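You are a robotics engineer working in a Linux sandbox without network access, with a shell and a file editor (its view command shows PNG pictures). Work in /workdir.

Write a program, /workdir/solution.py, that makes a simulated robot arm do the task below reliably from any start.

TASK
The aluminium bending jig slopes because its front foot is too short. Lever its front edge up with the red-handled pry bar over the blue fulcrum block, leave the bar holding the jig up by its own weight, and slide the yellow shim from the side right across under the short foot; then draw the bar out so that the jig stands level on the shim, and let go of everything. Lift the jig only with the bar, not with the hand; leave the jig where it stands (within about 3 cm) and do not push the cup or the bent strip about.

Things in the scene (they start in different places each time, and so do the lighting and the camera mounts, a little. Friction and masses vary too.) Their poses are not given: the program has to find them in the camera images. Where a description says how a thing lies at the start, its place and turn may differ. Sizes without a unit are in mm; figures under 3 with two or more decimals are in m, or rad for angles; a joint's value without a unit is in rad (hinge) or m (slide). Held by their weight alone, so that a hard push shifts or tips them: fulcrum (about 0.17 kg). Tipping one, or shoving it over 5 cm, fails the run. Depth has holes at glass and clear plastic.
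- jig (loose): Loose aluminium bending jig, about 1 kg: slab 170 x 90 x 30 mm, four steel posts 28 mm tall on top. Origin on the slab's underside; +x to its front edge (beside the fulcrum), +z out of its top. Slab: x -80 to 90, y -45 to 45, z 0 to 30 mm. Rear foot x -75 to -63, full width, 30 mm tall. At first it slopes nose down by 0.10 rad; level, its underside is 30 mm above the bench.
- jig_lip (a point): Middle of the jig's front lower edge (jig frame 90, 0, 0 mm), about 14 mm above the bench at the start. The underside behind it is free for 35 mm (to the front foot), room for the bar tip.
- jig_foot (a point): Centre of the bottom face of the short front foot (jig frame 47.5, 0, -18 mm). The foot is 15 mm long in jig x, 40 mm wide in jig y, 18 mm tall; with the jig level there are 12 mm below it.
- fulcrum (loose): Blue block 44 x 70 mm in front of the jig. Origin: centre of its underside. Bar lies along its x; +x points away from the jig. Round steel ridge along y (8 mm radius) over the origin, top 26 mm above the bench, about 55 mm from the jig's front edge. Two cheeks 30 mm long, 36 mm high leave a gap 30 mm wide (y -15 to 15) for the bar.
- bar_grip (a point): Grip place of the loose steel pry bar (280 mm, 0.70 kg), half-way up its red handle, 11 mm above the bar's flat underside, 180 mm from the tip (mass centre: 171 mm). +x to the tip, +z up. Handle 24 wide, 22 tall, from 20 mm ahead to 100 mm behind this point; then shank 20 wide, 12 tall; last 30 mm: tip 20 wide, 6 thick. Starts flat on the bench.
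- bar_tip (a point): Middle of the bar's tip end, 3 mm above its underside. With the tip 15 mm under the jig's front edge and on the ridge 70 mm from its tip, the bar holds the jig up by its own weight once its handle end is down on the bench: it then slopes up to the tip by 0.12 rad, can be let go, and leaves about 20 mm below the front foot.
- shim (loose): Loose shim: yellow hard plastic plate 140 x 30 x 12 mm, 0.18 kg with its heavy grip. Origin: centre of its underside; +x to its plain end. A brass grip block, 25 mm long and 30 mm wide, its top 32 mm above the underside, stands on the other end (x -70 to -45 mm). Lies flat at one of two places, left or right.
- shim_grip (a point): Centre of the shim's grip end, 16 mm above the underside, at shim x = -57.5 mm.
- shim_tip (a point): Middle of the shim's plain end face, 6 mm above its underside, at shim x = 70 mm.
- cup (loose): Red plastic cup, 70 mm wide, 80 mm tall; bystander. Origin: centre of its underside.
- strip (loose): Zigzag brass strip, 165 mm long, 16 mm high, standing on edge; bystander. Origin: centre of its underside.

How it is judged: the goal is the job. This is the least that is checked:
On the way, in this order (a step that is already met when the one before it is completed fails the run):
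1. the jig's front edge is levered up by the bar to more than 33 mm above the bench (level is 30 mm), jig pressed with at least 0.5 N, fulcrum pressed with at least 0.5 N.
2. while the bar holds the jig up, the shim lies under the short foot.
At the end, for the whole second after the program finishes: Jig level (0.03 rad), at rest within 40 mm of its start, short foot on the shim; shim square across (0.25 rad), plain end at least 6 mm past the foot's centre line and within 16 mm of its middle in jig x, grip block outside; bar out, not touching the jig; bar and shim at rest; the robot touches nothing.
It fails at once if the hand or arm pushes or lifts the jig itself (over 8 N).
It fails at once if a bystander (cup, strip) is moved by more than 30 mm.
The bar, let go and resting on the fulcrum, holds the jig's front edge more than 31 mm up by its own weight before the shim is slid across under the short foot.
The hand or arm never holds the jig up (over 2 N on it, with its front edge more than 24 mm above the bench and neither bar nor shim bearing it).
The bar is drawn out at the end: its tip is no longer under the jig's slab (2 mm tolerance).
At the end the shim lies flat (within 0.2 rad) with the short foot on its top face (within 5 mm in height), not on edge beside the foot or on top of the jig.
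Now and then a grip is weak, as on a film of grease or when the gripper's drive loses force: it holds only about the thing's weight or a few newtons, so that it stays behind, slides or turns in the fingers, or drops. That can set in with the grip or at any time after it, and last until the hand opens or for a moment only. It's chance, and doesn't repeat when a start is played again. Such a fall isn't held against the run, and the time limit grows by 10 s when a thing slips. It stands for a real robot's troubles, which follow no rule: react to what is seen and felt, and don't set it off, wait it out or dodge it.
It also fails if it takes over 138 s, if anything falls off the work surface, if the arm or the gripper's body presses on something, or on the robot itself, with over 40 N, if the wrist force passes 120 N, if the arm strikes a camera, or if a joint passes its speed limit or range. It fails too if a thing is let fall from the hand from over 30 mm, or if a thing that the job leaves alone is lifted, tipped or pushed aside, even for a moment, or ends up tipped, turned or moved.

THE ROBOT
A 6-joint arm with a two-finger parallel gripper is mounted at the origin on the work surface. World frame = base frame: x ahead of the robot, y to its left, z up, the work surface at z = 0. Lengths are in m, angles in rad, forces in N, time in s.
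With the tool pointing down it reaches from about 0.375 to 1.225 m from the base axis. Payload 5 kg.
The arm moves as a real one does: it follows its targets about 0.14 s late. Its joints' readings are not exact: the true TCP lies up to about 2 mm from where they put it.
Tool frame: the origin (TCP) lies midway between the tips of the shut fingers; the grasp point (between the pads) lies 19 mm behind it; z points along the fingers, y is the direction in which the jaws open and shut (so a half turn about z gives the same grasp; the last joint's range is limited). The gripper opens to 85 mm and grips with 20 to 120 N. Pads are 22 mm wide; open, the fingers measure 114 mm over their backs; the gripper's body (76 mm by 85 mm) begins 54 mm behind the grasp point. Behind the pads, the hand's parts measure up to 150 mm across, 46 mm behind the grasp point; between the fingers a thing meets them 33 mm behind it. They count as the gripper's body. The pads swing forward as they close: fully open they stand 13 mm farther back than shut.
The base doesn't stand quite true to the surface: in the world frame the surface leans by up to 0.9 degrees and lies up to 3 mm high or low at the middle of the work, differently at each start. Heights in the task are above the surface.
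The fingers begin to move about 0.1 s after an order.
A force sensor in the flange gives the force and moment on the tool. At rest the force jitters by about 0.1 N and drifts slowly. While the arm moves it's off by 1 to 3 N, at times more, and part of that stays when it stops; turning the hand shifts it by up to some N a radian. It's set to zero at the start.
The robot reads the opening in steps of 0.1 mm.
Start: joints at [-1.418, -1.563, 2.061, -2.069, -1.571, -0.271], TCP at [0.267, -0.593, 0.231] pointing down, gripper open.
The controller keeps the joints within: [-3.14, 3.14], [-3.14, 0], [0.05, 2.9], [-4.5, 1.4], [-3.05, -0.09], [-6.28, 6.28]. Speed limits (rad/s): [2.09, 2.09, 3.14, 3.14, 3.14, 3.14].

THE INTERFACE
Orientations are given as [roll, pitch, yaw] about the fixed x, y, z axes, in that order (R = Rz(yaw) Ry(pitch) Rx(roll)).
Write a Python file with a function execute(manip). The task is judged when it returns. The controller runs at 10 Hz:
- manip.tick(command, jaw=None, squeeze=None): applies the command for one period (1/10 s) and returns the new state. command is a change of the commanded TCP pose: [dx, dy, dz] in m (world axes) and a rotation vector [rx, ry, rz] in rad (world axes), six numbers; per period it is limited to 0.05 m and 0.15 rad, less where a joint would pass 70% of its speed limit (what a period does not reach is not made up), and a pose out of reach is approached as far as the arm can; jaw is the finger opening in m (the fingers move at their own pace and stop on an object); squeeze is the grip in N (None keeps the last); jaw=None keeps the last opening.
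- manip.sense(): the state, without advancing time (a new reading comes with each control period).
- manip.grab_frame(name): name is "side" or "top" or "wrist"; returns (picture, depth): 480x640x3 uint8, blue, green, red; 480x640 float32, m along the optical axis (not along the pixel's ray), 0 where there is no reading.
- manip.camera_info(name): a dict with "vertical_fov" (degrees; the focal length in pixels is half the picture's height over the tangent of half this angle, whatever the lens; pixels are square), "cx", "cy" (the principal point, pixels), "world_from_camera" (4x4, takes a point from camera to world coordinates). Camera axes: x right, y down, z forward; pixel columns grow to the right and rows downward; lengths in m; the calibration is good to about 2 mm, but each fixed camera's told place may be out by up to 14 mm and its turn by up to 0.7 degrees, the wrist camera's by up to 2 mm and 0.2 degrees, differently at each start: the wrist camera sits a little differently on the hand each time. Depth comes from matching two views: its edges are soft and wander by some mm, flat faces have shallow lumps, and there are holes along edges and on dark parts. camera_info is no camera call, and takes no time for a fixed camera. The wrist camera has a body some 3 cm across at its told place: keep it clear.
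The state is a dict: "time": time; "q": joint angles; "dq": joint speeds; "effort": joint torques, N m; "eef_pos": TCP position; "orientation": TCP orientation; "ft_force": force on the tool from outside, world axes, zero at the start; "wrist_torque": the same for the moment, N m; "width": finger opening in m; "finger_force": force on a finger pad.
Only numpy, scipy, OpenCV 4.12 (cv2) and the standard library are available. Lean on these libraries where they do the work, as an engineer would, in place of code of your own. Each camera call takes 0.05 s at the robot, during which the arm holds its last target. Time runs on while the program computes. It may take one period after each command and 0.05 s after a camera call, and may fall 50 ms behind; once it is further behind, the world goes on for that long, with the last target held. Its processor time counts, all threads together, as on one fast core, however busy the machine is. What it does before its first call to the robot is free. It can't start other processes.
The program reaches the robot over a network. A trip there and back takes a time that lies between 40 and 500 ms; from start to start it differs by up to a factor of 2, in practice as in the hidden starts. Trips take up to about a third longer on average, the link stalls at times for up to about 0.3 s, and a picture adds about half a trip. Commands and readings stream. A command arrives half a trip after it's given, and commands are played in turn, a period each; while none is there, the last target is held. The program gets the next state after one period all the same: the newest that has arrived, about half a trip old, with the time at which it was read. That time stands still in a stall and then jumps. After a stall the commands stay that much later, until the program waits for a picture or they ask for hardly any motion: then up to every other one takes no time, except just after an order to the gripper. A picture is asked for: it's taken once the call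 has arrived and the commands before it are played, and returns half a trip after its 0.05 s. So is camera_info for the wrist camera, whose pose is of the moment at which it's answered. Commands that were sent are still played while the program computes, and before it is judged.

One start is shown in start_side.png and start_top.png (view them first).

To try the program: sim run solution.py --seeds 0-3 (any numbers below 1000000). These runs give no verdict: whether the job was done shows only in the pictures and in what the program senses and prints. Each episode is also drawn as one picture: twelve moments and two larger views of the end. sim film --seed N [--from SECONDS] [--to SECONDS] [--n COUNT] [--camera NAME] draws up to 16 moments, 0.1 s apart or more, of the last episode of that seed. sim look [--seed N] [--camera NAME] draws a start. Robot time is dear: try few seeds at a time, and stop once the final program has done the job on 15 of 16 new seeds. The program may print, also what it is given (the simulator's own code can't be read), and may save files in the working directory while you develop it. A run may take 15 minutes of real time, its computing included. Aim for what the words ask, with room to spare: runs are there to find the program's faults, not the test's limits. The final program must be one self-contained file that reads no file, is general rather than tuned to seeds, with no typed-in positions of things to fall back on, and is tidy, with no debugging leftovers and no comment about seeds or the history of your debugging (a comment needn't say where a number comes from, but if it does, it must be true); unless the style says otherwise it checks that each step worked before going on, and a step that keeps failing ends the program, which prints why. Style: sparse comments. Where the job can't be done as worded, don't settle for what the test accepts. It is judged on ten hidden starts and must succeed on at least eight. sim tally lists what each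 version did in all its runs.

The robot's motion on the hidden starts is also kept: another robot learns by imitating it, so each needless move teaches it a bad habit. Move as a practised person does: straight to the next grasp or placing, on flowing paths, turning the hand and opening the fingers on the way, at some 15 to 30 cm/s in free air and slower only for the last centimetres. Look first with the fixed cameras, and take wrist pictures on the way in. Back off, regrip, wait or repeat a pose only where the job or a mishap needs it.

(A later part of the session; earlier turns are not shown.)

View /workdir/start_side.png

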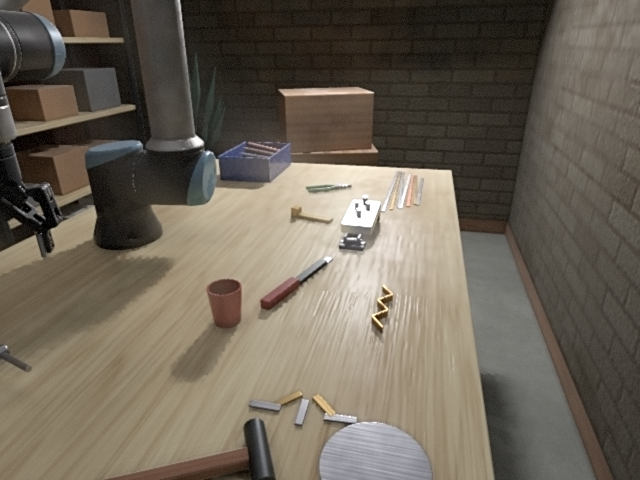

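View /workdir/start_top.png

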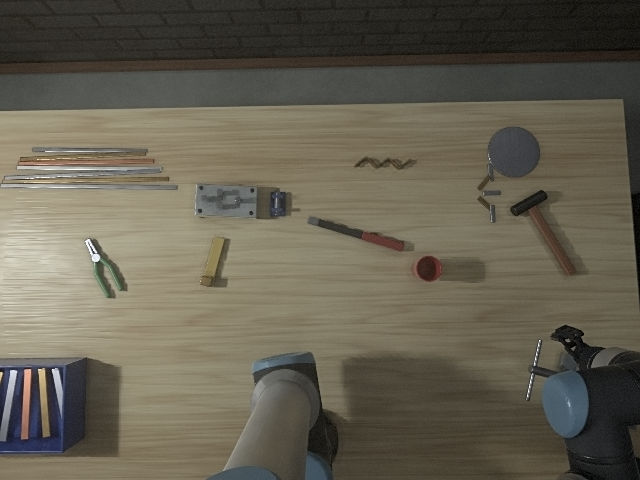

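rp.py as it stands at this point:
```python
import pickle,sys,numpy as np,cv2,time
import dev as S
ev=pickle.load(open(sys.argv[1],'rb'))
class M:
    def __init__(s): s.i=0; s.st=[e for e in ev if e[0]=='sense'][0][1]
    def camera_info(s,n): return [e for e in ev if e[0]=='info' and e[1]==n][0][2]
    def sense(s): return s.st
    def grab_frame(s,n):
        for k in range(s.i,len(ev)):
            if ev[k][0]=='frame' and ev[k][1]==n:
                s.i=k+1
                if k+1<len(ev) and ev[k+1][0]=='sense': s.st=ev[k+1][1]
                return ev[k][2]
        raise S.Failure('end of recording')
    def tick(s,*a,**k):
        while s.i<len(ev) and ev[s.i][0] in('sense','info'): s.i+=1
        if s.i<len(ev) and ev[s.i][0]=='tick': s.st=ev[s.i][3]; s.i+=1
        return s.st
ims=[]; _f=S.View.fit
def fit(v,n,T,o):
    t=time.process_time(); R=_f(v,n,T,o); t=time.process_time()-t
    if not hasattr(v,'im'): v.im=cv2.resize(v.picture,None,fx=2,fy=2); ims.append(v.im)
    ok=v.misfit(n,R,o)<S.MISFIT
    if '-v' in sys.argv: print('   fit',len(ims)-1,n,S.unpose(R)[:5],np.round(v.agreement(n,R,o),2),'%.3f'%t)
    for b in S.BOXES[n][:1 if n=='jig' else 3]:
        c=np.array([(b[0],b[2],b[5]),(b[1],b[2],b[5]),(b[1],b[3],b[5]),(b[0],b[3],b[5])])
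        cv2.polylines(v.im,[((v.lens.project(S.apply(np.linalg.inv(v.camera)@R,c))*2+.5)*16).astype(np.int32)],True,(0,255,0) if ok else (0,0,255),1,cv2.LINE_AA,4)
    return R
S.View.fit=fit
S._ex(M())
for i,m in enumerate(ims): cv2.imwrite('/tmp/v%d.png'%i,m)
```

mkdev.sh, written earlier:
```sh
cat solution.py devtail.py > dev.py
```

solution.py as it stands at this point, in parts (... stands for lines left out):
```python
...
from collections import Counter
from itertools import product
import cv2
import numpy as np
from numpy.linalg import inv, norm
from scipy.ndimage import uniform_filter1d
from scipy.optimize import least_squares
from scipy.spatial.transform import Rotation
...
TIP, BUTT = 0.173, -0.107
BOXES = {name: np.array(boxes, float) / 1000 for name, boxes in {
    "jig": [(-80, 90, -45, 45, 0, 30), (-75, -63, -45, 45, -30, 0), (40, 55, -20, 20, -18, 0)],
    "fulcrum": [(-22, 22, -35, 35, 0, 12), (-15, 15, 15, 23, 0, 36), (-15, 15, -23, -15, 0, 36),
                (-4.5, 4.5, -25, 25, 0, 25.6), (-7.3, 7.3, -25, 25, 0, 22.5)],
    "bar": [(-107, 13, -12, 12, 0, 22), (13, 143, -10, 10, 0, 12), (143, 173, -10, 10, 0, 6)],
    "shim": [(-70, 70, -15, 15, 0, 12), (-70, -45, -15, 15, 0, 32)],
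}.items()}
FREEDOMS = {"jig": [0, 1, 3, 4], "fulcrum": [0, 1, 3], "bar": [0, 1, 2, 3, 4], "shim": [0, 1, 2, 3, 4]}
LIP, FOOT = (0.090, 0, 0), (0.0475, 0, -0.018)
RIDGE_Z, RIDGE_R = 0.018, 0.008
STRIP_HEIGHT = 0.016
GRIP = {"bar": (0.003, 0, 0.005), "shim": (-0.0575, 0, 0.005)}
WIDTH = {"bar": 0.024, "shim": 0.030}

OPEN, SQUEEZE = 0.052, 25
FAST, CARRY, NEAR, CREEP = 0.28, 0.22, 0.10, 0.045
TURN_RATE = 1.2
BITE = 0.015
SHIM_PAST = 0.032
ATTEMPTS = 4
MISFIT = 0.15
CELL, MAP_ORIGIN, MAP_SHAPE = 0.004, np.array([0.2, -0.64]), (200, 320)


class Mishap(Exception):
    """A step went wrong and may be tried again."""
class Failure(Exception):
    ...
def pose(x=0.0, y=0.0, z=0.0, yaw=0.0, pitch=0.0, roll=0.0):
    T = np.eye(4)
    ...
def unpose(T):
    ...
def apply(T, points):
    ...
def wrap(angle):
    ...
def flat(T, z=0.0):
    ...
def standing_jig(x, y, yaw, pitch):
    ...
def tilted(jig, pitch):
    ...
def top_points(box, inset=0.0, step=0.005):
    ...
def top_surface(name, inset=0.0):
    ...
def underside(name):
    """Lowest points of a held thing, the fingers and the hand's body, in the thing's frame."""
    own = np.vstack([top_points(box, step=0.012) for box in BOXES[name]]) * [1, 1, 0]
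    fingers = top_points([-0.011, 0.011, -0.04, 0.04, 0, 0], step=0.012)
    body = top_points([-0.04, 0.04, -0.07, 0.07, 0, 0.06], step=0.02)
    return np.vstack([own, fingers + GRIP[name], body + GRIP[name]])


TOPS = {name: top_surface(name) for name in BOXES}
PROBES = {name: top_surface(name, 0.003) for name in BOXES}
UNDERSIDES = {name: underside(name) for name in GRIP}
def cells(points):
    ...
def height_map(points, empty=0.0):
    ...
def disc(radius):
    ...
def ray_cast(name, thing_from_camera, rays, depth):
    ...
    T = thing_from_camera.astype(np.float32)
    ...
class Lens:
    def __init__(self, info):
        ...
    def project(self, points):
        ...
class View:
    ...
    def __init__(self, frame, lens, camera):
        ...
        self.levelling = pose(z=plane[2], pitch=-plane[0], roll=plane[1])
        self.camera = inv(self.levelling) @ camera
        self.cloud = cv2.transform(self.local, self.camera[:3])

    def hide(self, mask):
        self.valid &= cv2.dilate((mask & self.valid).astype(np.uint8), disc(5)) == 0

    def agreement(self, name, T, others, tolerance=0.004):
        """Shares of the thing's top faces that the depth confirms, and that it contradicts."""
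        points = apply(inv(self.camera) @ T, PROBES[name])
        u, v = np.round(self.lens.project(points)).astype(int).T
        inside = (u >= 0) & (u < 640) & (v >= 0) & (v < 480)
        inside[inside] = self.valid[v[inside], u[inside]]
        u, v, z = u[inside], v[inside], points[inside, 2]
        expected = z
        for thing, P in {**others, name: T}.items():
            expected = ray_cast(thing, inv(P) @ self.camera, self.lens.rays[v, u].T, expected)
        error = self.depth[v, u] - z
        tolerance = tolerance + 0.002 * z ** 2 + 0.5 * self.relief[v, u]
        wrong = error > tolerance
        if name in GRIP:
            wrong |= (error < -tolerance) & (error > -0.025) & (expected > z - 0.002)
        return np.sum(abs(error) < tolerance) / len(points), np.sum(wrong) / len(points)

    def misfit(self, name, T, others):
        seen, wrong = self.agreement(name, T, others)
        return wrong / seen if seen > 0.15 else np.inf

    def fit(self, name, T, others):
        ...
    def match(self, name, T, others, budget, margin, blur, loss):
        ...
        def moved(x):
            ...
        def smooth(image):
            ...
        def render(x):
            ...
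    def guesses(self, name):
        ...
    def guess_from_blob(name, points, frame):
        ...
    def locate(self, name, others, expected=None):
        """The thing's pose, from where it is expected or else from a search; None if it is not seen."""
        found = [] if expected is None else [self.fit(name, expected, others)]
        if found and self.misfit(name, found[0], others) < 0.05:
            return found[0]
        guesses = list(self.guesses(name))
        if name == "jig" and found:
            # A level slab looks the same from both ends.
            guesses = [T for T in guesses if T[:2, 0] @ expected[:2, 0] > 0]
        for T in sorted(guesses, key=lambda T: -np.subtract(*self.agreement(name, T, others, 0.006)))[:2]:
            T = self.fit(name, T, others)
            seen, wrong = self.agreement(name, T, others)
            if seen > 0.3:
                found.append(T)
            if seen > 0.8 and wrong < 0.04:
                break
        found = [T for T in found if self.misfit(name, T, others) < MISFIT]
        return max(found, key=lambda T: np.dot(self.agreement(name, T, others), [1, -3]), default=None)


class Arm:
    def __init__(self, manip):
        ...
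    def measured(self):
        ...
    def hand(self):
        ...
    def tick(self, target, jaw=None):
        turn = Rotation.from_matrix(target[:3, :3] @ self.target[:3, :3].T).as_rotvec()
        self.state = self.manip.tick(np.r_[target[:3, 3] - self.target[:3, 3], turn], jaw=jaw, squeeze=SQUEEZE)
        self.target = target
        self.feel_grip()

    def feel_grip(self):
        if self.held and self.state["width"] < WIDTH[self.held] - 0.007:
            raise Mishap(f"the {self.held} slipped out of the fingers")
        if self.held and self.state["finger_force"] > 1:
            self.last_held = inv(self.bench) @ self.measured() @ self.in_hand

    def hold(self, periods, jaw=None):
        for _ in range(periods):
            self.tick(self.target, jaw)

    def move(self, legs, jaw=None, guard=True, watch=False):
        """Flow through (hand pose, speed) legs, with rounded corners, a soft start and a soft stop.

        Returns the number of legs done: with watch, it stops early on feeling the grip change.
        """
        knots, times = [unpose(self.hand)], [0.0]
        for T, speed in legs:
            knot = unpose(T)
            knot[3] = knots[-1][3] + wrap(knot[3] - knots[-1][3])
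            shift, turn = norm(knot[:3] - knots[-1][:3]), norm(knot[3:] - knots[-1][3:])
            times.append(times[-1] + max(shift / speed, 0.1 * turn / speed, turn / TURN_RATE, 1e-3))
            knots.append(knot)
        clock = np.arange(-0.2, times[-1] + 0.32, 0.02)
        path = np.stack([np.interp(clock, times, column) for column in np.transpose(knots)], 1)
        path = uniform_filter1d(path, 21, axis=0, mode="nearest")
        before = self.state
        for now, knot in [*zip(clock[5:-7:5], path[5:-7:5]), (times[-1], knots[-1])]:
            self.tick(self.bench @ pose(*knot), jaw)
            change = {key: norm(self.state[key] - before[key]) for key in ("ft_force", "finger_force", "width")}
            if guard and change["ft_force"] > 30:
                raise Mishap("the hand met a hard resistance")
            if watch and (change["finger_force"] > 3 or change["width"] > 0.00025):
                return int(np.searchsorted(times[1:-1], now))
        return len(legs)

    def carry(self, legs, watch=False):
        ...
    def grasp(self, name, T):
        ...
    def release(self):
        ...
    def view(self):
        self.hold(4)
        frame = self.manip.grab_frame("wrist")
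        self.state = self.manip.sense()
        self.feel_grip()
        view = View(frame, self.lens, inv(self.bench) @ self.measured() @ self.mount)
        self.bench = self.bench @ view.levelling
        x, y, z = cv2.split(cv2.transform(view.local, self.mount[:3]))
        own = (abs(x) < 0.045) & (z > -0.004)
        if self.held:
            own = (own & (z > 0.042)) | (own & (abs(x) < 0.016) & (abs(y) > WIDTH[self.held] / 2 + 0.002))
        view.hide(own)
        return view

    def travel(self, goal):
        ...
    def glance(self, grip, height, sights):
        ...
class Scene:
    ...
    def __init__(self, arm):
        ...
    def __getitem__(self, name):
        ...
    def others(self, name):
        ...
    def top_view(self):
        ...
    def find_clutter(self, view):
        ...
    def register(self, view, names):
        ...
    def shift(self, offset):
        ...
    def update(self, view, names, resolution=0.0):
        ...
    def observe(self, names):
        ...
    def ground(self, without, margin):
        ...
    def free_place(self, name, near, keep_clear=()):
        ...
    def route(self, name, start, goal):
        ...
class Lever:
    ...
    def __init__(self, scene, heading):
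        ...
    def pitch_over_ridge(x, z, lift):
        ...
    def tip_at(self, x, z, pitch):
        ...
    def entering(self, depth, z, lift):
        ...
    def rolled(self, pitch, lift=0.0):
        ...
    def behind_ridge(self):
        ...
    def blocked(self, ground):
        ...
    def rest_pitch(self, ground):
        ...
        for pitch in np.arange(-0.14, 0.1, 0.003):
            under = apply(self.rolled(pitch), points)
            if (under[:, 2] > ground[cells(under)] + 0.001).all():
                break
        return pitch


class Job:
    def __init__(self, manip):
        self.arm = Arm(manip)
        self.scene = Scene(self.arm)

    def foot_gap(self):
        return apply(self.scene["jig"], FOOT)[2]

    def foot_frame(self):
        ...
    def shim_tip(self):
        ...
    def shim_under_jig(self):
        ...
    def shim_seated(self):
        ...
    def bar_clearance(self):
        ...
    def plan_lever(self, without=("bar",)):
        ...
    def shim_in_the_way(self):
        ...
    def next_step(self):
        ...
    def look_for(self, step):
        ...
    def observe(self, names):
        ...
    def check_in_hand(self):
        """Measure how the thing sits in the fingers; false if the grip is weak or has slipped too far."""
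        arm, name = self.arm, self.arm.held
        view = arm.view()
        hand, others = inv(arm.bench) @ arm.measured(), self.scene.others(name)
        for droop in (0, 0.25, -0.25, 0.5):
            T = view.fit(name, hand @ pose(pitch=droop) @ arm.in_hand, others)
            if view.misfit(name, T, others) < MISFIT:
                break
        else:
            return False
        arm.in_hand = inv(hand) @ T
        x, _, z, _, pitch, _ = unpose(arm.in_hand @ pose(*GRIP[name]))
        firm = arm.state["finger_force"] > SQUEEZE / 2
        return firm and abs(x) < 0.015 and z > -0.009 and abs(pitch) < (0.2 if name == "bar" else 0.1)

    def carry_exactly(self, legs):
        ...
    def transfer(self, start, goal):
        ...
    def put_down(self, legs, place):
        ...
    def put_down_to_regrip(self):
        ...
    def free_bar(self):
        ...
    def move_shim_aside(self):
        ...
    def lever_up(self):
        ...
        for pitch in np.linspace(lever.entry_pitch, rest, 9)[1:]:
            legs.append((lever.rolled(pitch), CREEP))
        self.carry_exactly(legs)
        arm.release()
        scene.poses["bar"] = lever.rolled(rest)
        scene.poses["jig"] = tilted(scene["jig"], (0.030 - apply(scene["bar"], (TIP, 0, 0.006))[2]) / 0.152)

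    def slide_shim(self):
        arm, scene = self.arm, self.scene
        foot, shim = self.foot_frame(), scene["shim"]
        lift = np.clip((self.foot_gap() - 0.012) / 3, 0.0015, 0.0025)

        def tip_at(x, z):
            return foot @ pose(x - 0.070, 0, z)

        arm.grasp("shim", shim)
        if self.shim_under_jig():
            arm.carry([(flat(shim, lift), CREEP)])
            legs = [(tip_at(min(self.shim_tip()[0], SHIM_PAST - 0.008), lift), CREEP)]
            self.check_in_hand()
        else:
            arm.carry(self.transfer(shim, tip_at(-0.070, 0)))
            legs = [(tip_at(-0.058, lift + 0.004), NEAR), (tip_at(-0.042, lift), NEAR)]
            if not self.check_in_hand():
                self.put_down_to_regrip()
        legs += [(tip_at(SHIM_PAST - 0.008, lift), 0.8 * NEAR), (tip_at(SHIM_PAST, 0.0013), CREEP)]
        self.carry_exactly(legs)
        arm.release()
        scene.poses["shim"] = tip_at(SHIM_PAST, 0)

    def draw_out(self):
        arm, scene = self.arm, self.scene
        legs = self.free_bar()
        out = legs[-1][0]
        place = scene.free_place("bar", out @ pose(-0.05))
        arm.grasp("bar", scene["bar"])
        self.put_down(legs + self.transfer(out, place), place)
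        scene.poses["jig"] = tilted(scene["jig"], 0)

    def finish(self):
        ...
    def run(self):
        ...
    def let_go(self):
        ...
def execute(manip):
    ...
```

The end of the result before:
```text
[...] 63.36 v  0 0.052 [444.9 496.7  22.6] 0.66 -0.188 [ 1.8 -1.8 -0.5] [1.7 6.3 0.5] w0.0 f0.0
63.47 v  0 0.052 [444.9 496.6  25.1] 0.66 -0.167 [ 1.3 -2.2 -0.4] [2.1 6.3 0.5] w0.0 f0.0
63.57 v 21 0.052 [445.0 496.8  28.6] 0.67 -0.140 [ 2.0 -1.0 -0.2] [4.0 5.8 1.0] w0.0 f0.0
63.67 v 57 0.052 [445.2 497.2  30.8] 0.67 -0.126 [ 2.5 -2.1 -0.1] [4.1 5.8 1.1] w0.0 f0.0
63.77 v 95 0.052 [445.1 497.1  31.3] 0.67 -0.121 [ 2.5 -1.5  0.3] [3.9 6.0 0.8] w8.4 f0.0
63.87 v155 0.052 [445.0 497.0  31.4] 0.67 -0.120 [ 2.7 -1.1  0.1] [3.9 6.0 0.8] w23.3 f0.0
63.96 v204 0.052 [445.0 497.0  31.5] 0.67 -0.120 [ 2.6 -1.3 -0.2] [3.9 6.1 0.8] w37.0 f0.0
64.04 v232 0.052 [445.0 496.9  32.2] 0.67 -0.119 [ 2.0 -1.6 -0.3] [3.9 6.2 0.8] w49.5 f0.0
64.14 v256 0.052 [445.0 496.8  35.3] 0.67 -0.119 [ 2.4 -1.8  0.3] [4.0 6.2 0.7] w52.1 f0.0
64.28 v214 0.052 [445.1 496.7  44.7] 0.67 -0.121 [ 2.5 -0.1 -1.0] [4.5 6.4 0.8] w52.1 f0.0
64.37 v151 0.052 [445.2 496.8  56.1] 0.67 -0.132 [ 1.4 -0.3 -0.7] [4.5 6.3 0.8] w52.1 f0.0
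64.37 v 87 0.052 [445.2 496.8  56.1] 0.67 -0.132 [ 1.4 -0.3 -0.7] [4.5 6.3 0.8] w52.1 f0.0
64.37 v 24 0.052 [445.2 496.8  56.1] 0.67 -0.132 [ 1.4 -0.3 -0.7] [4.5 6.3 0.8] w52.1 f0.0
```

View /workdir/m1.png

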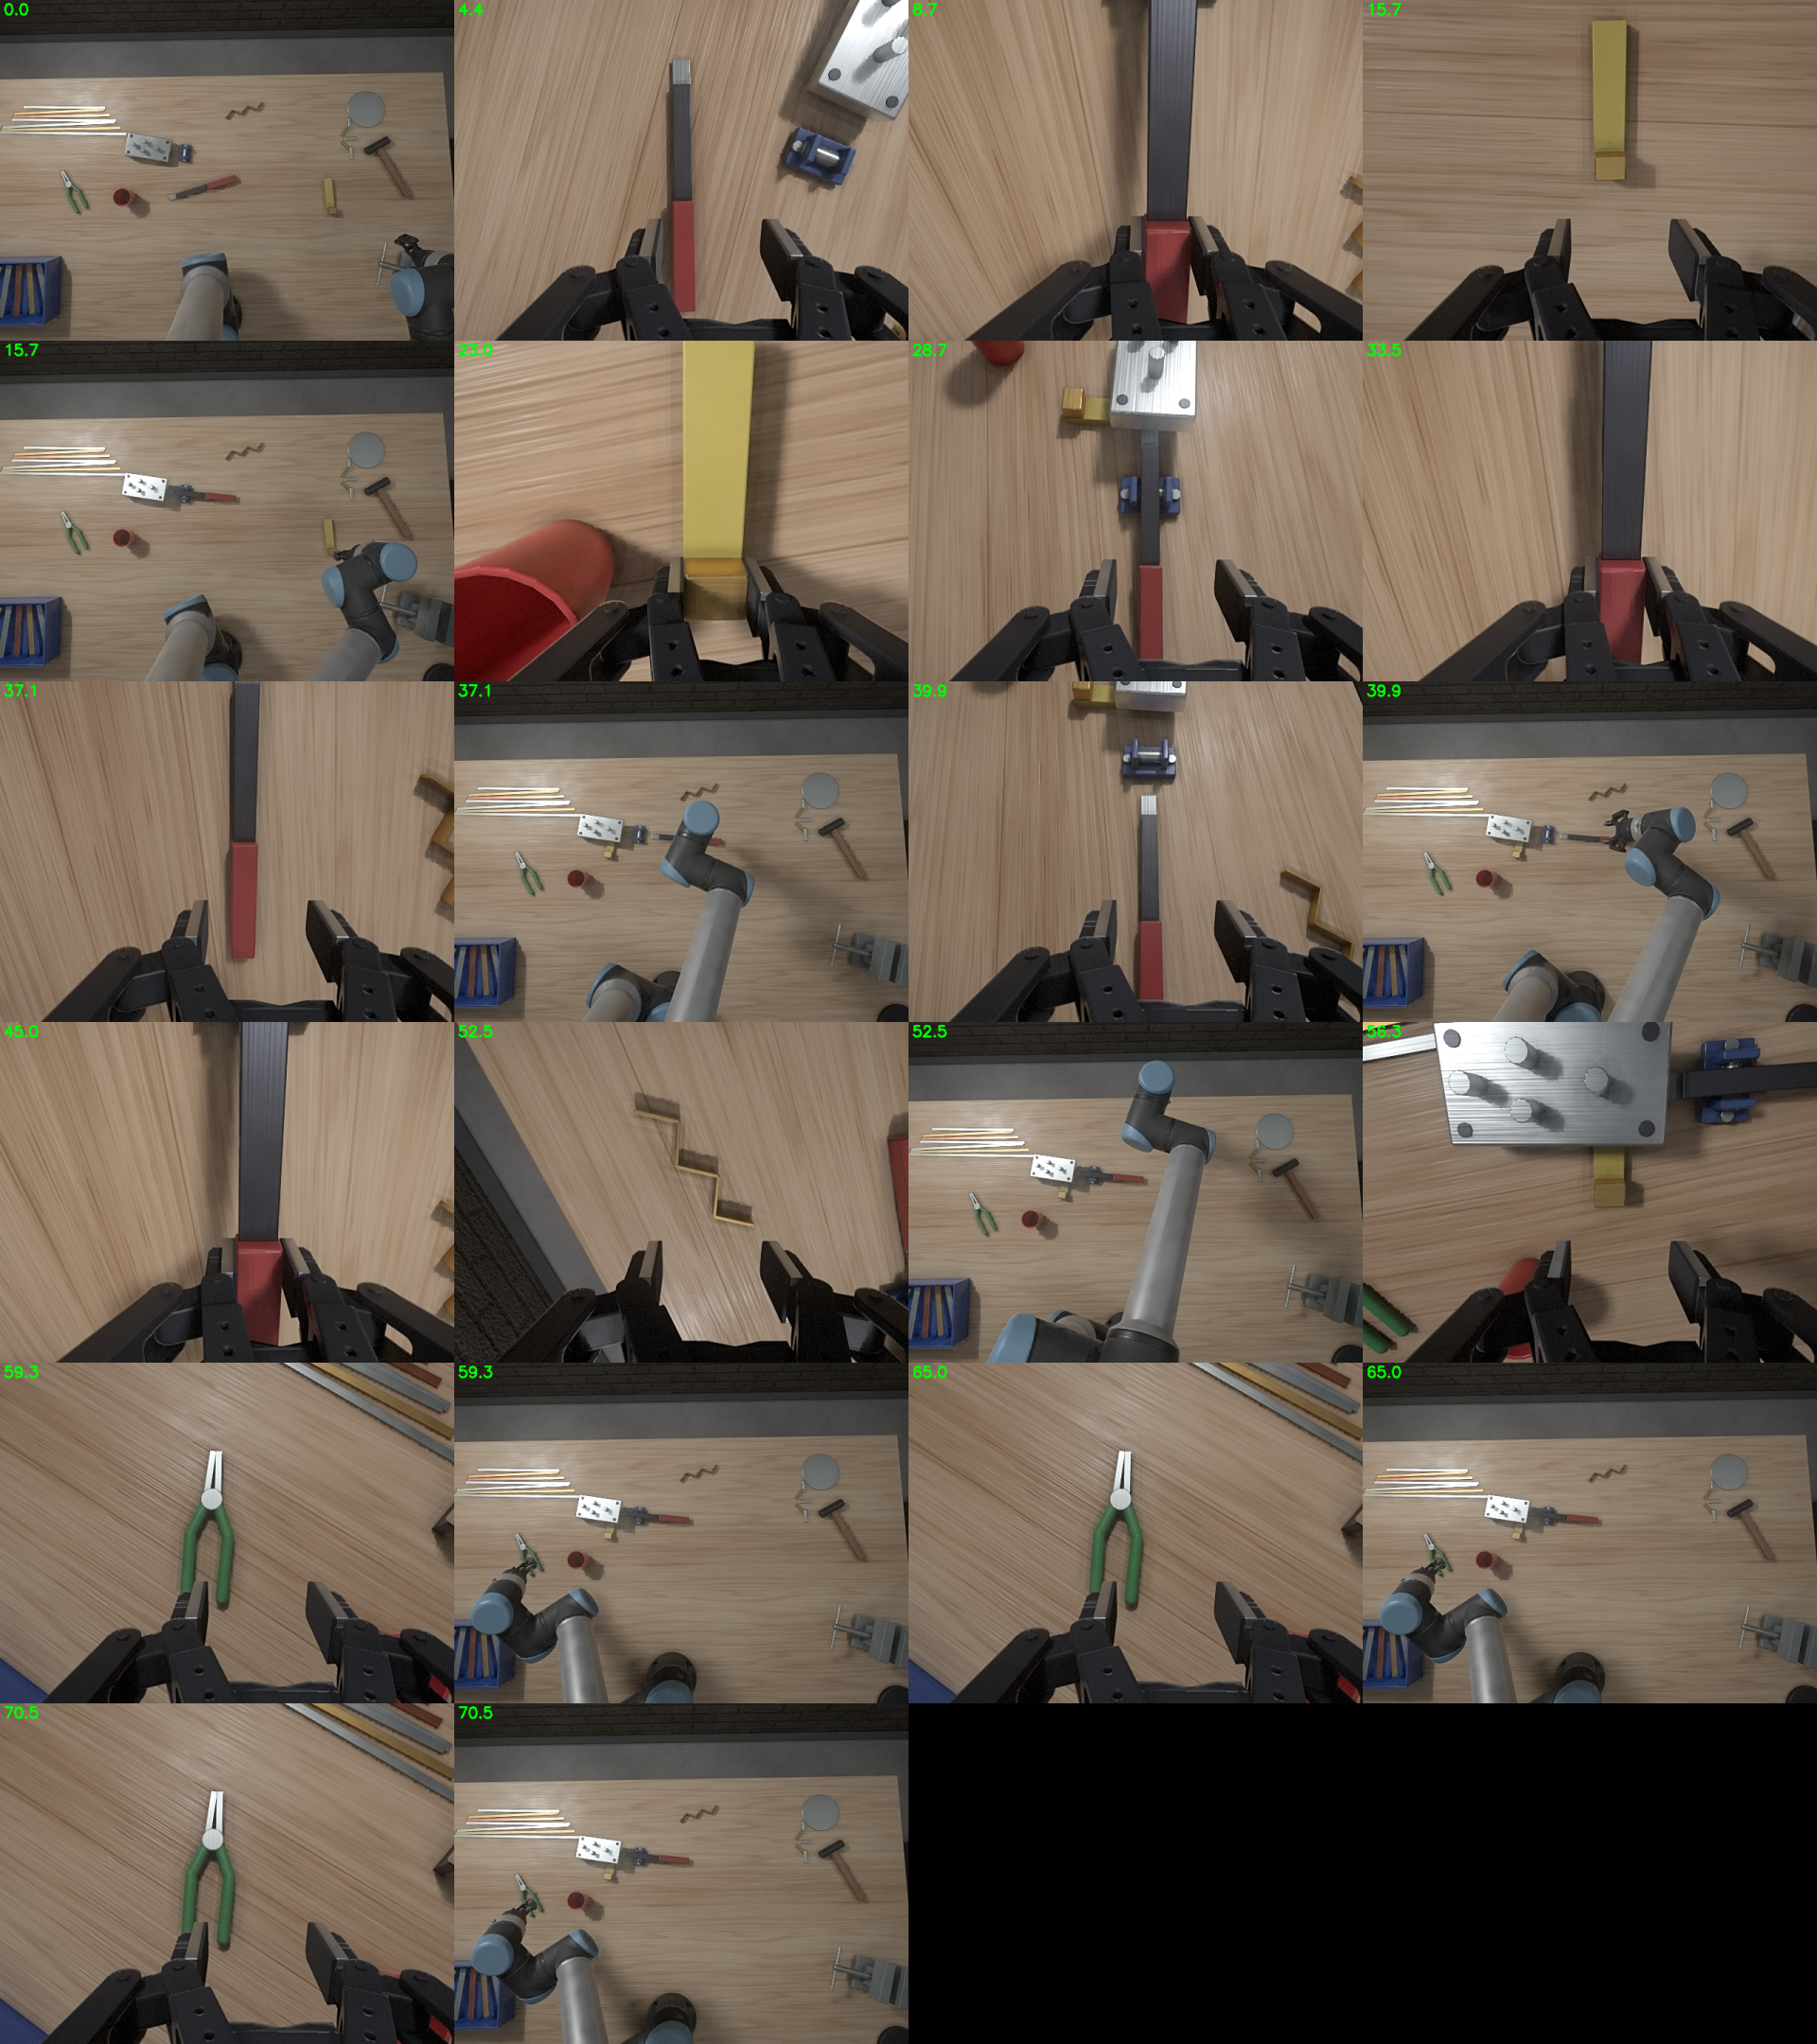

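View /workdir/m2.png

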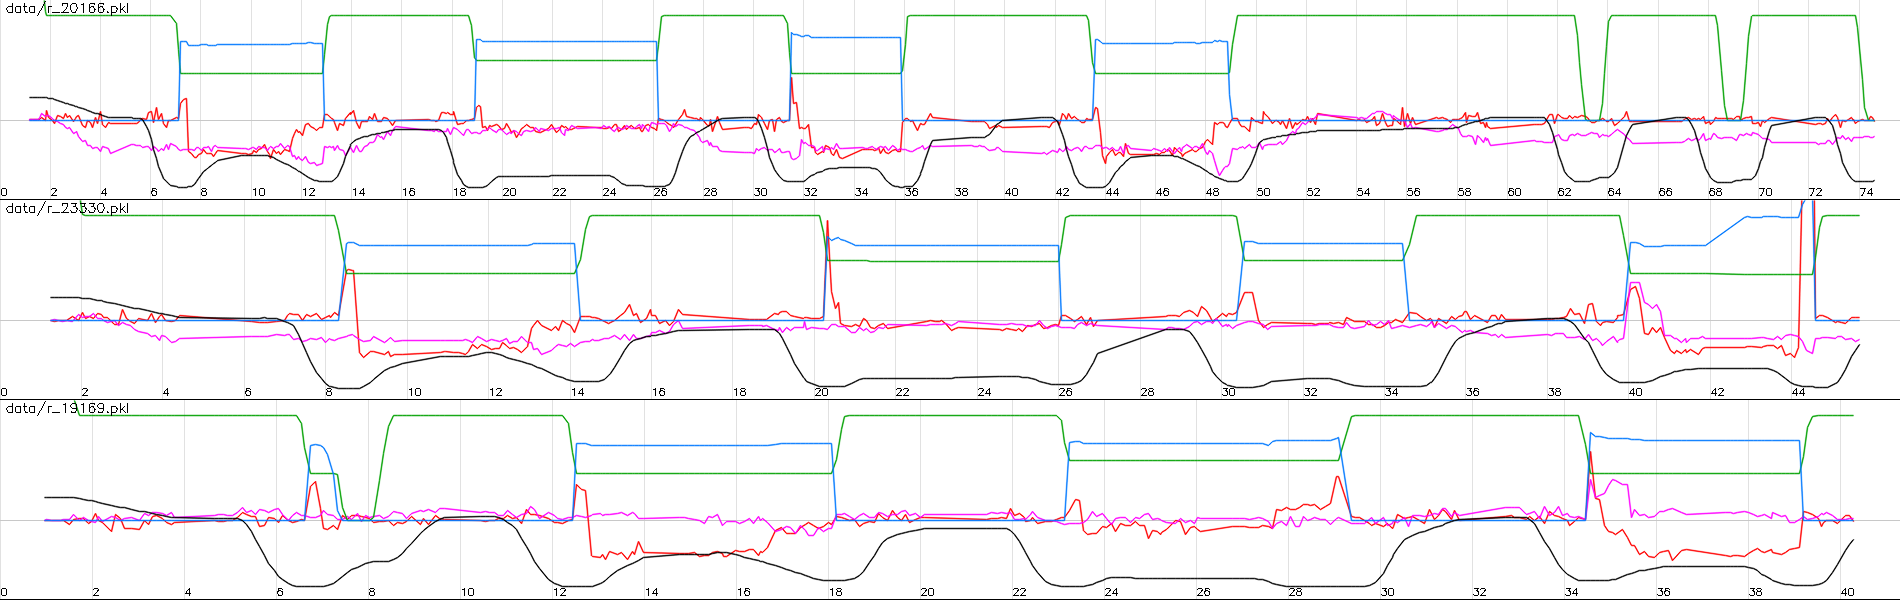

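```bash
cd /workdir; export OMP_NUM_THREADS=1 OPENBLAS_NUM_THREADS=1
cat > by.py <<'E'
# shift of cup/strip/clutter between first and last top picture (image alignment of patches)
import pickle,sys,numpy as np,cv2
import solution as S
for f in sys.argv[1:]:
    ev=pickle.load(open(f,'rb')); ci=[e for e in ev if e[0]=='info' and e[1]=='top'][0][2]; L=S.Lens(ci); o=[]
    for e in ev:
        if e[0]=='frame' and e[1]=='top':
            v=S.View(e[2],L,ci['world_from_camera']); b,g,r=cv2.split(v.picture.astype(float)); z=v.cloud[...,2]
            m=(r>1.45*g)&(z>.05)&(z<.09)&v.valid&(v.cloud[...,0]>.3)&(abs(v.cloud[...,1])<.55)
            o.append((np.round(v.cloud[m][:,:2].mean(0)*1000).tolist(),int(m.sum())) if m.sum()>30 else None)
    print(f,o[:3])
E
python3 by.py data/r_*.pkl; python3 - <<'E'
import pickle,numpy as np,solution as S
ev=pickle.load(open('data/r_20166.pkl','rb')); ci=ev[0][2]; s=ev[1][1]; L=S.Lens(ci)
M=np.linalg.inv(S.pose(*s['eef_pos'],*s['orientation'][::-1])@S.pose(roll=np.pi))@ci['world_from_camera']
fr=[e[2] for e in ev if e[0]=='frame' and e[1]=='wrist']
for k in (2,3):
    im,d=fr[k]; P=S.apply(M,(L.rays*d[...,None])[d>0])*1000; c=im[d>0].astype(float); red=c[:,2]>1.6*c[:,1]+5
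    H=P[(P[:,2]>0)&~red&(abs(P[:,0])<40)]
    print([(z,np.round(np.percentile(abs(H[(H[:,2]>z)&(H[:,2]<z+10),1]),99.5)),np.round(np.percentile(H[(H[:,2]>z)&(H[:,2]<z+10),0],99))) for z in range(0,70,10) if ((H[:,2]>z)&(H[:,2]<z+10)).any()])
    if k==3: R=P[red&(P[:,2]>P[red][:,2].max()-8)]; print('cup rim',R.min(0),R.max(0))
E
sim tally | tail -4
```

```text
data/r_10109.pkl [([474.0, 334.0], 242), ([474.0, 333.0], 238), ([474.0, 334.0], 237)]
data/r_11106.pkl [([495.0, -337.0], 181), ([496.0, -339.0], 169), None]
data/r_12408.pkl [([511.0, -347.0], 231), ([511.0, -344.0], 242), None]
data/r_13390.pkl [([481.0, 372.0], 252), ([481.0, 373.0], 257), ([480.0, 372.0], 262)]
data/r_14654.pkl [([470.0, -360.0], 210), None, ([471.0, -355.0], 211)]
data/r_15330.pkl [([468.0, 361.0], 201)]
data/r_16113.pkl [([468.0, 361.0], 201), ([469.0, 360.0], 203), ([472.0, 352.0], 220)]
data/r_17168.pkl [([471.0, -354.0], 193), ([471.0, -355.0], 204), ([471.0, -356.0], 205)]
data/r_18170.pkl [([462.0, -308.0], 215), ([461.0, -306.0], 219), ([462.0, -308.0], 202)]
data/r_19169.pkl [([449.0, 375.0], 241), ([449.0, 373.0], 246), ([451.0, 368.0], 246)]
data/r_20166.pkl [([472.0, 368.0], 220), ([470.0, 370.0], 215), ([472.0, 367.0], 230)]
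data/r_21565.pkl [([434.0, 366.0], 262), ([435.0, 367.0], 277), ([434.0, 367.0], 277)]
data/r_22966.pkl [([482.0, -369.0], 225), ([483.0, -369.0], 199), None]
data/r_23330.pkl [([487.0, -313.0], 189), None, ([489.0, -313.0], 179)]
data/r_24191.pkl [([476.0, -324.0], 194), ([477.0, -326.0], 190), ([476.0, -322.0], 193)]
data/r_5365.pkl [([507.0, -317.0], 187), ([507.0, -316.0], 190), ([509.0, -318.0], 192)]
data/r_6339.pkl [([489.0, -320.0], 186), ([488.0, -317.0], 196), ([488.0, -320.0], 189)]
data/r_7338.pkl [([500.0, 316.0], 220), ([499.0, 314.0], 224), ([498.0, 316.0], 208)]
data/r_8108.pkl [([456.0, -329.0], 199), ([455.0, -328.0], 200), None]
data/r_9107.pkl [([516.0, 330.0], 231), ([517.0, 330.0], 228), ([518.0, 328.0], 223)]
[(0, np.float64(76.0), np.float64(11.0)), (10, np.float64(71.0), np.float64(12.0)), (20, np.float64(74.0), np.float64(12.0)), (30, np.float64(78.0), np.float64(12.0)), (40, np.float64(73.0), np.float64(14.0)), (50, np.float64(64.0), np.float64(14.0)), (60, np.float64(62.0), np.float64(17.0))]
[(0, np.float64(96.0), np.float64(40.0)), (10, np.float64(102.0), np.float64(24.0)), (20, np.float64(96.0), np.float64(24.0)), (30, np.float64(100.0), np.float64(25.0)), (40, np.float64(97.0), np.float64(25.0)), (50, np.float64(54.0), np.float64(14.0)), (60, np.float64(55.0), np.float64(18.0))]
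cup rim [ 7.94046248 -6.36707249 72.90665534] [17.17000312 11.95202725 80.2398015 ]
version 7, dev.py: 1 runs, on seeds 9; peak wrist force 8 N, highest fall 0 mm, largest shift of a thing to be left alone 0 mm
version 8, dev.py: 1 runs, on seeds 9; peak wrist force 84 N, highest fall 22 mm, largest shift of a thing to be left alone 18 mm
version 9, dev.py: 8 runs, on seeds 11-18; peak wrist force 67 N, highest fall 0 mm, largest shift of a thing to be left alone 31 mm
The program as it stands hasn't run.
```

```bash
cd /workdir; cat > df.py <<'E'
import pickle,sys,numpy as np,cv2
o=[]
for f in sys.argv[1:]:
    T=[e[2][0] for e in pickle.load(open(f,'rb')) if e[0]=='frame' and e[1]=='top']
    a,b=[cv2.cvtColor(x,cv2.COLOR_BGR2GRAY)[90:400] for x in (T[0],T[-1])]
    im=np.dstack([b,b,a]); cv2.putText(im,f,(5,12),0,.45,(0,255,0)); o.append(im)
while len(o)%3: o.append(o[0]*0)
cv2.imwrite('m1.png',np.vstack([np.hstack(o[i:i+3]) for i in range(0,len(o),3)]))
E
python3 df.py data/r_{17168,19169,20166,18170,23330,21565,22966,24191}.pkl; ls pics | tail -12
```

View /workdir/m1.png

```text
look_1.png
look_10.png
look_11.png
look_12.png
look_2.png
look_3.png
look_4.png
look_5.png
look_6.png
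look_7.png
look_8.png
look_9.png
```

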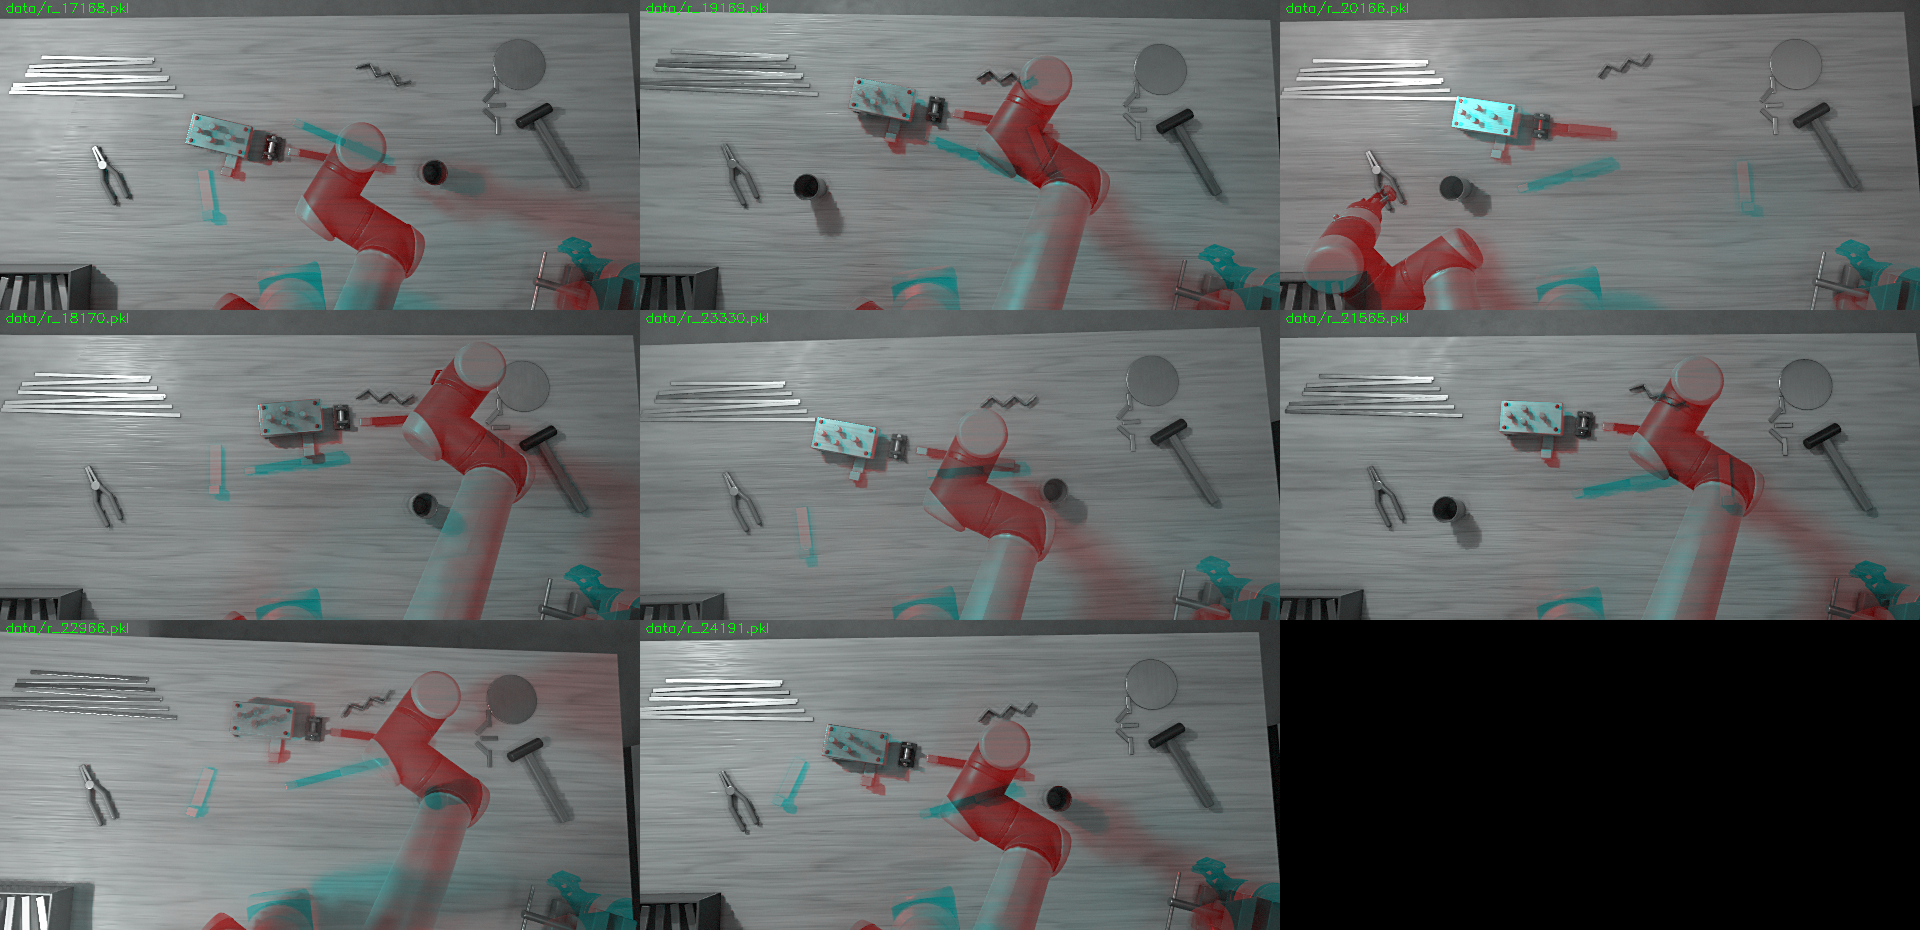

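```bash
cd /workdir; export OMP_NUM_THREADS=1 OPENBLAS_NUM_THREADS=1
python3 - <<'E'
exec(open('ed.py').read())
rep('''        seen, wrong = self.agreement(name, T, others)
        return wrong / seen if seen > 0.15 else np.inf
''','''        seen, wrong = self.agreement(name, T, others)
        sunk = name in GRIP and apply(T, TOPS[name] * [1, 1, 0])[:, 2].min() < -0.006
        return wrong / seen if seen > 0.15 and not sunk else np.inf
''')
rep('''        found = [] if expected is None else [self.fit(name, expected, others)]
''','''        if expected is not None and sum(self.agreement(name, expected, others, 0.002)) < 0.02 and not self.shows(name, expected):
            return None
        found = [] if expected is None else [self.fit(name, expected, others)]
''') if False else None
rep('''        found = [] if expected is None else [self.fit(name, expected, others)]
''','''        if expected is not None and len(self.probe(name, expected)[0]) < 0.15 * len(PROBES[name]):
            return None
        found = [] if expected is None else [self.fit(name, expected, others)]
''')
between("    def agreement(self","        expected = z\n",'''    def probe(self, name, T):
        """Pixels and depths of those points on the thing's top faces that have a reading."""
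        points = apply(inv(self.camera) @ T, PROBES[name])
        u, v = np.round(self.lens.project(points)).astype(int).T
        inside = (u >= 0) & (u < 640) & (v >= 0) & (v < 480)
        inside[inside] = self.valid[v[inside], u[inside]]
        return u[inside], v[inside], points[inside, 2]

    def agreement(self, name, T, others, tolerance=0.004):
        """Shares of the thing's top faces that the depth confirms, and that it contradicts."""
        u, v, z = self.probe(name, T)
''')
rep("return np.sum(abs(error) < tolerance) / len(points), np.sum(wrong) / len(points)","return np.sum(abs(error) < tolerance) / len(PROBES[name]), np.sum(wrong) / len(PROBES[name])")
rep('''            if seen > 0.3:
''','''            if seen > 0.3 and wrong < 0.1 * seen:
''')
rep('''    body = top_points([-0.04, 0.04, -0.07, 0.07, 0, 0.06], step=0.02)
    return np.vstack([own, fingers + GRIP[name], body + GRIP[name]])
''','''    links = top_points([-0.02, 0.02, -0.07, 0.07, 0, 0.055], step=0.015)
    body = top_points([-0.042, 0.042, -0.042, 0.042, 0, 0.07], step=0.02)
    return np.vstack([own, np.vstack([fingers, links, body]) + GRIP[name]])
''')
rep('''        knots, times = [unpose(self.hand)], [0.0]
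        for T, speed in legs:
            knot = unpose(T)
            knot[3] = knots[-1][3] + wrap(knot[3] - knots[-1][3])
''','''        knots, times = [unpose(self.hand)], [0.0]
        wound = self.state["q"][0] - self.state["q"][5]
        knots[0][3] = wound + wrap(knots[0][3] - wound)
        for T, speed in legs:
            knot = unpose(T)
            nearest = knots[-1][3] + wrap(knot[3] - knots[-1][3])
            if abs(nearest) < MAX_YAW:
                knot[3] = nearest
''')
rep("TURN_RATE = 1.2\n","TURN_RATE, MAX_YAW = 1.2, 4.5\n")
rep('''        self.feel_grip()
        view = View(''','''        self.feel_grip()
        if np.abs(self.measured() - self.target).max() > 0.01 and norm(self.state["dq"]) < 0.02:
            self.target = self.measured()
        view = View(''')
rep('''        before = self.state
''','''        before = self.state
''')
rep('''            change = {key: norm(self.state[key] - before[key]) for key in ("ft_force", "finger_force", "width")}
            if guard and change["ft_force"] > 30:
''','''            if guard and norm(self.state["ft_force"] - before["ft_force"]) > 30:
''')
rep('''if watch and (change["finger_force"] > 3 or change["width"] > 0.00025):''','''if watch and self.grip_changed(before):''')
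rep('''    def hold(self''','''    def grip_changed(self, before):
        force, width = (abs(self.state[key] - before[key]) for key in ("finger_force", "width"))
        return force > 3 or width > 0.00025

    def hold(self''')
rep('''        view = arm.view()
        hand, others''','''        before = arm.state
        view = arm.view()
        if arm.grip_changed(before):
            view = arm.view()
        hand, others''')
between("    def slide_shim(self","    def draw_out",'''    def plan_slide(self):
        """The side and the slant at which shim and hand get in past whatever stands near the jig."""
        near = self.foot_frame()
        for foot, margin in ((near, 0.012), (near, 0.004), (near @ pose(yaw=np.pi), 0.008)):
            ground = self.scene.ground(["shim", "jig", "bar"], margin)
            for slant in (0, 0.15, -0.15, 0.3, -0.3, 0.45, -0.45):
                slide = Slide(foot, slant)
                path = [slide.tip_at(x, 0) for x in np.linspace(SHIM_START, SHIM_PAST, 9)]
                points = np.vstack([apply(T, UNDERSIDES["shim"]) for T in path])
                if (ground[cells(points)] <= points[:, 2] + 1e-6).all():
                    return slide
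        raise Failure("no room beside the jig to slide the shim in")

    def slide_shim(self):
        arm, shim = self.arm, self.scene["shim"]
        lift = np.clip((self.foot_gap() - 0.012) / 3, 0.0015, 0.0025)
        started = self.shim_under_jig()
        slide = Slide(self.foot_frame(), 0) if started else self.plan_slide()
        arm.grasp("shim", shim)
        if started:
            arm.carry([(flat(shim, lift), CREEP)])
            legs = [(slide.tip_at(min(self.shim_tip()[0], SHIM_PAST - 0.008), lift), CREEP)]
            self.check_in_hand()
        else:
            arm.carry(self.transfer(shim, slide.tip_at(SHIM_START, 0)))
            legs = [(slide.tip_at(-0.060, lift + 0.004), NEAR), (slide.tip_at(-0.044, lift), NEAR)]
            if not self.check_in_hand():
                self.put_down_to_regrip()
        legs += [(slide.tip_at(SHIM_PAST - 0.008, lift), 0.8 * NEAR), (slide.tip_at(SHIM_PAST, 0.0013), CREEP)]
        self.carry_exactly(legs)
        arm.release()
        self.scene.poses["shim"] = slide.tip_at(SHIM_PAST, 0)

''')
rep("SHIM_PAST = 0.032\n","SHIM_START, SHIM_PAST = -0.072, 0.032\n")
rep('''class Job:
''','''class Slide:
    """Poses of the shim on its way under the foot; it enters at a slant and squares up as it goes."""

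    def __init__(self, foot, slant):
        self.foot, self.slant = foot, slant

    def tip_at(self, x, z):
        return self.foot @ pose(x, 0, z, np.interp(x, [-0.044, SHIM_PAST - 0.008], [self.slant, 0])) @ pose(-0.070)


class Job:
''')
save()
E
cat >> devtail.py <<'E'
_ps=Job.plan_slide
def ps(self):
    r=_ps(self)
    far=r.foot[:2,0]@self.foot_frame()[:2,0]<0
    if r.slant or far: print('slide slant',r.slant,'far' if far else '')
    return r
Job.plan_slide=ps
E
sh mkdev.sh; python3 rp.py data/r_20166.pkl | cut -c1-150; for f in 19169 21565 13390 9107 10109 7338 16113 6339; do python3 rp.py data/r_$f.pkl | grep -v '^t'; done
```

```text
t5.0 jigpitch 0.101 {'jig': [0.651, 0.27, -1.75], 'fulcrum': [0.629, 0.122, 1.462], 'bar': [0.497, 0.022, 1.845], 'shim': [0.448, -0.448, 0.031]} 
t9.5 inhand bar [-1.  -0.4 -0.8  0.1 -1.2] True
t16.4 jigpitch -0.079 jigmoved [-5.4 -0.  -0. ] shimtip [ 733.8   -0.7    0.  1796.9   -1. ] 
slide slant 0.3 
t23.7 inhand shim [ 0.1 -0.3 -0.5  0.5 -0.7] True
t29.4 jigpitch -0.078 jigmoved [-5.7  0.2 -0.9] fulmoved [-0.2 -0.4 -1.8] tip [78.1 -2.   0.3] shimtip [  46.    32.3    0.7 1591.1   -7.2] 
t34.1 inhand bar [-0.2 -0.4 -0.7 -0.7 -0.7] True
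t37.8 jigpitch -0.001 jigmoved [-3.4  0.2 -0.9] fulmoved [-0.2 -0.4 -1.8] tip [200.6   7.9 -24. ] shimtip [  43.7   32.3    0.7 1591.1   -7.2] 
done: the jig stands level on the shim
lever_up: the bar slipped out of the fingers
done: the jig stands level on the shim
done: the jig stands level on the shim
stopped: end of recording
stopped: end of recording
stopped: end of recording
stopped: end of recording
lever_up: the bar slipped out of the fingers
stopped: end of recording
no clear line for the bar: its handle may rest on something low
stopped: end of recording
```

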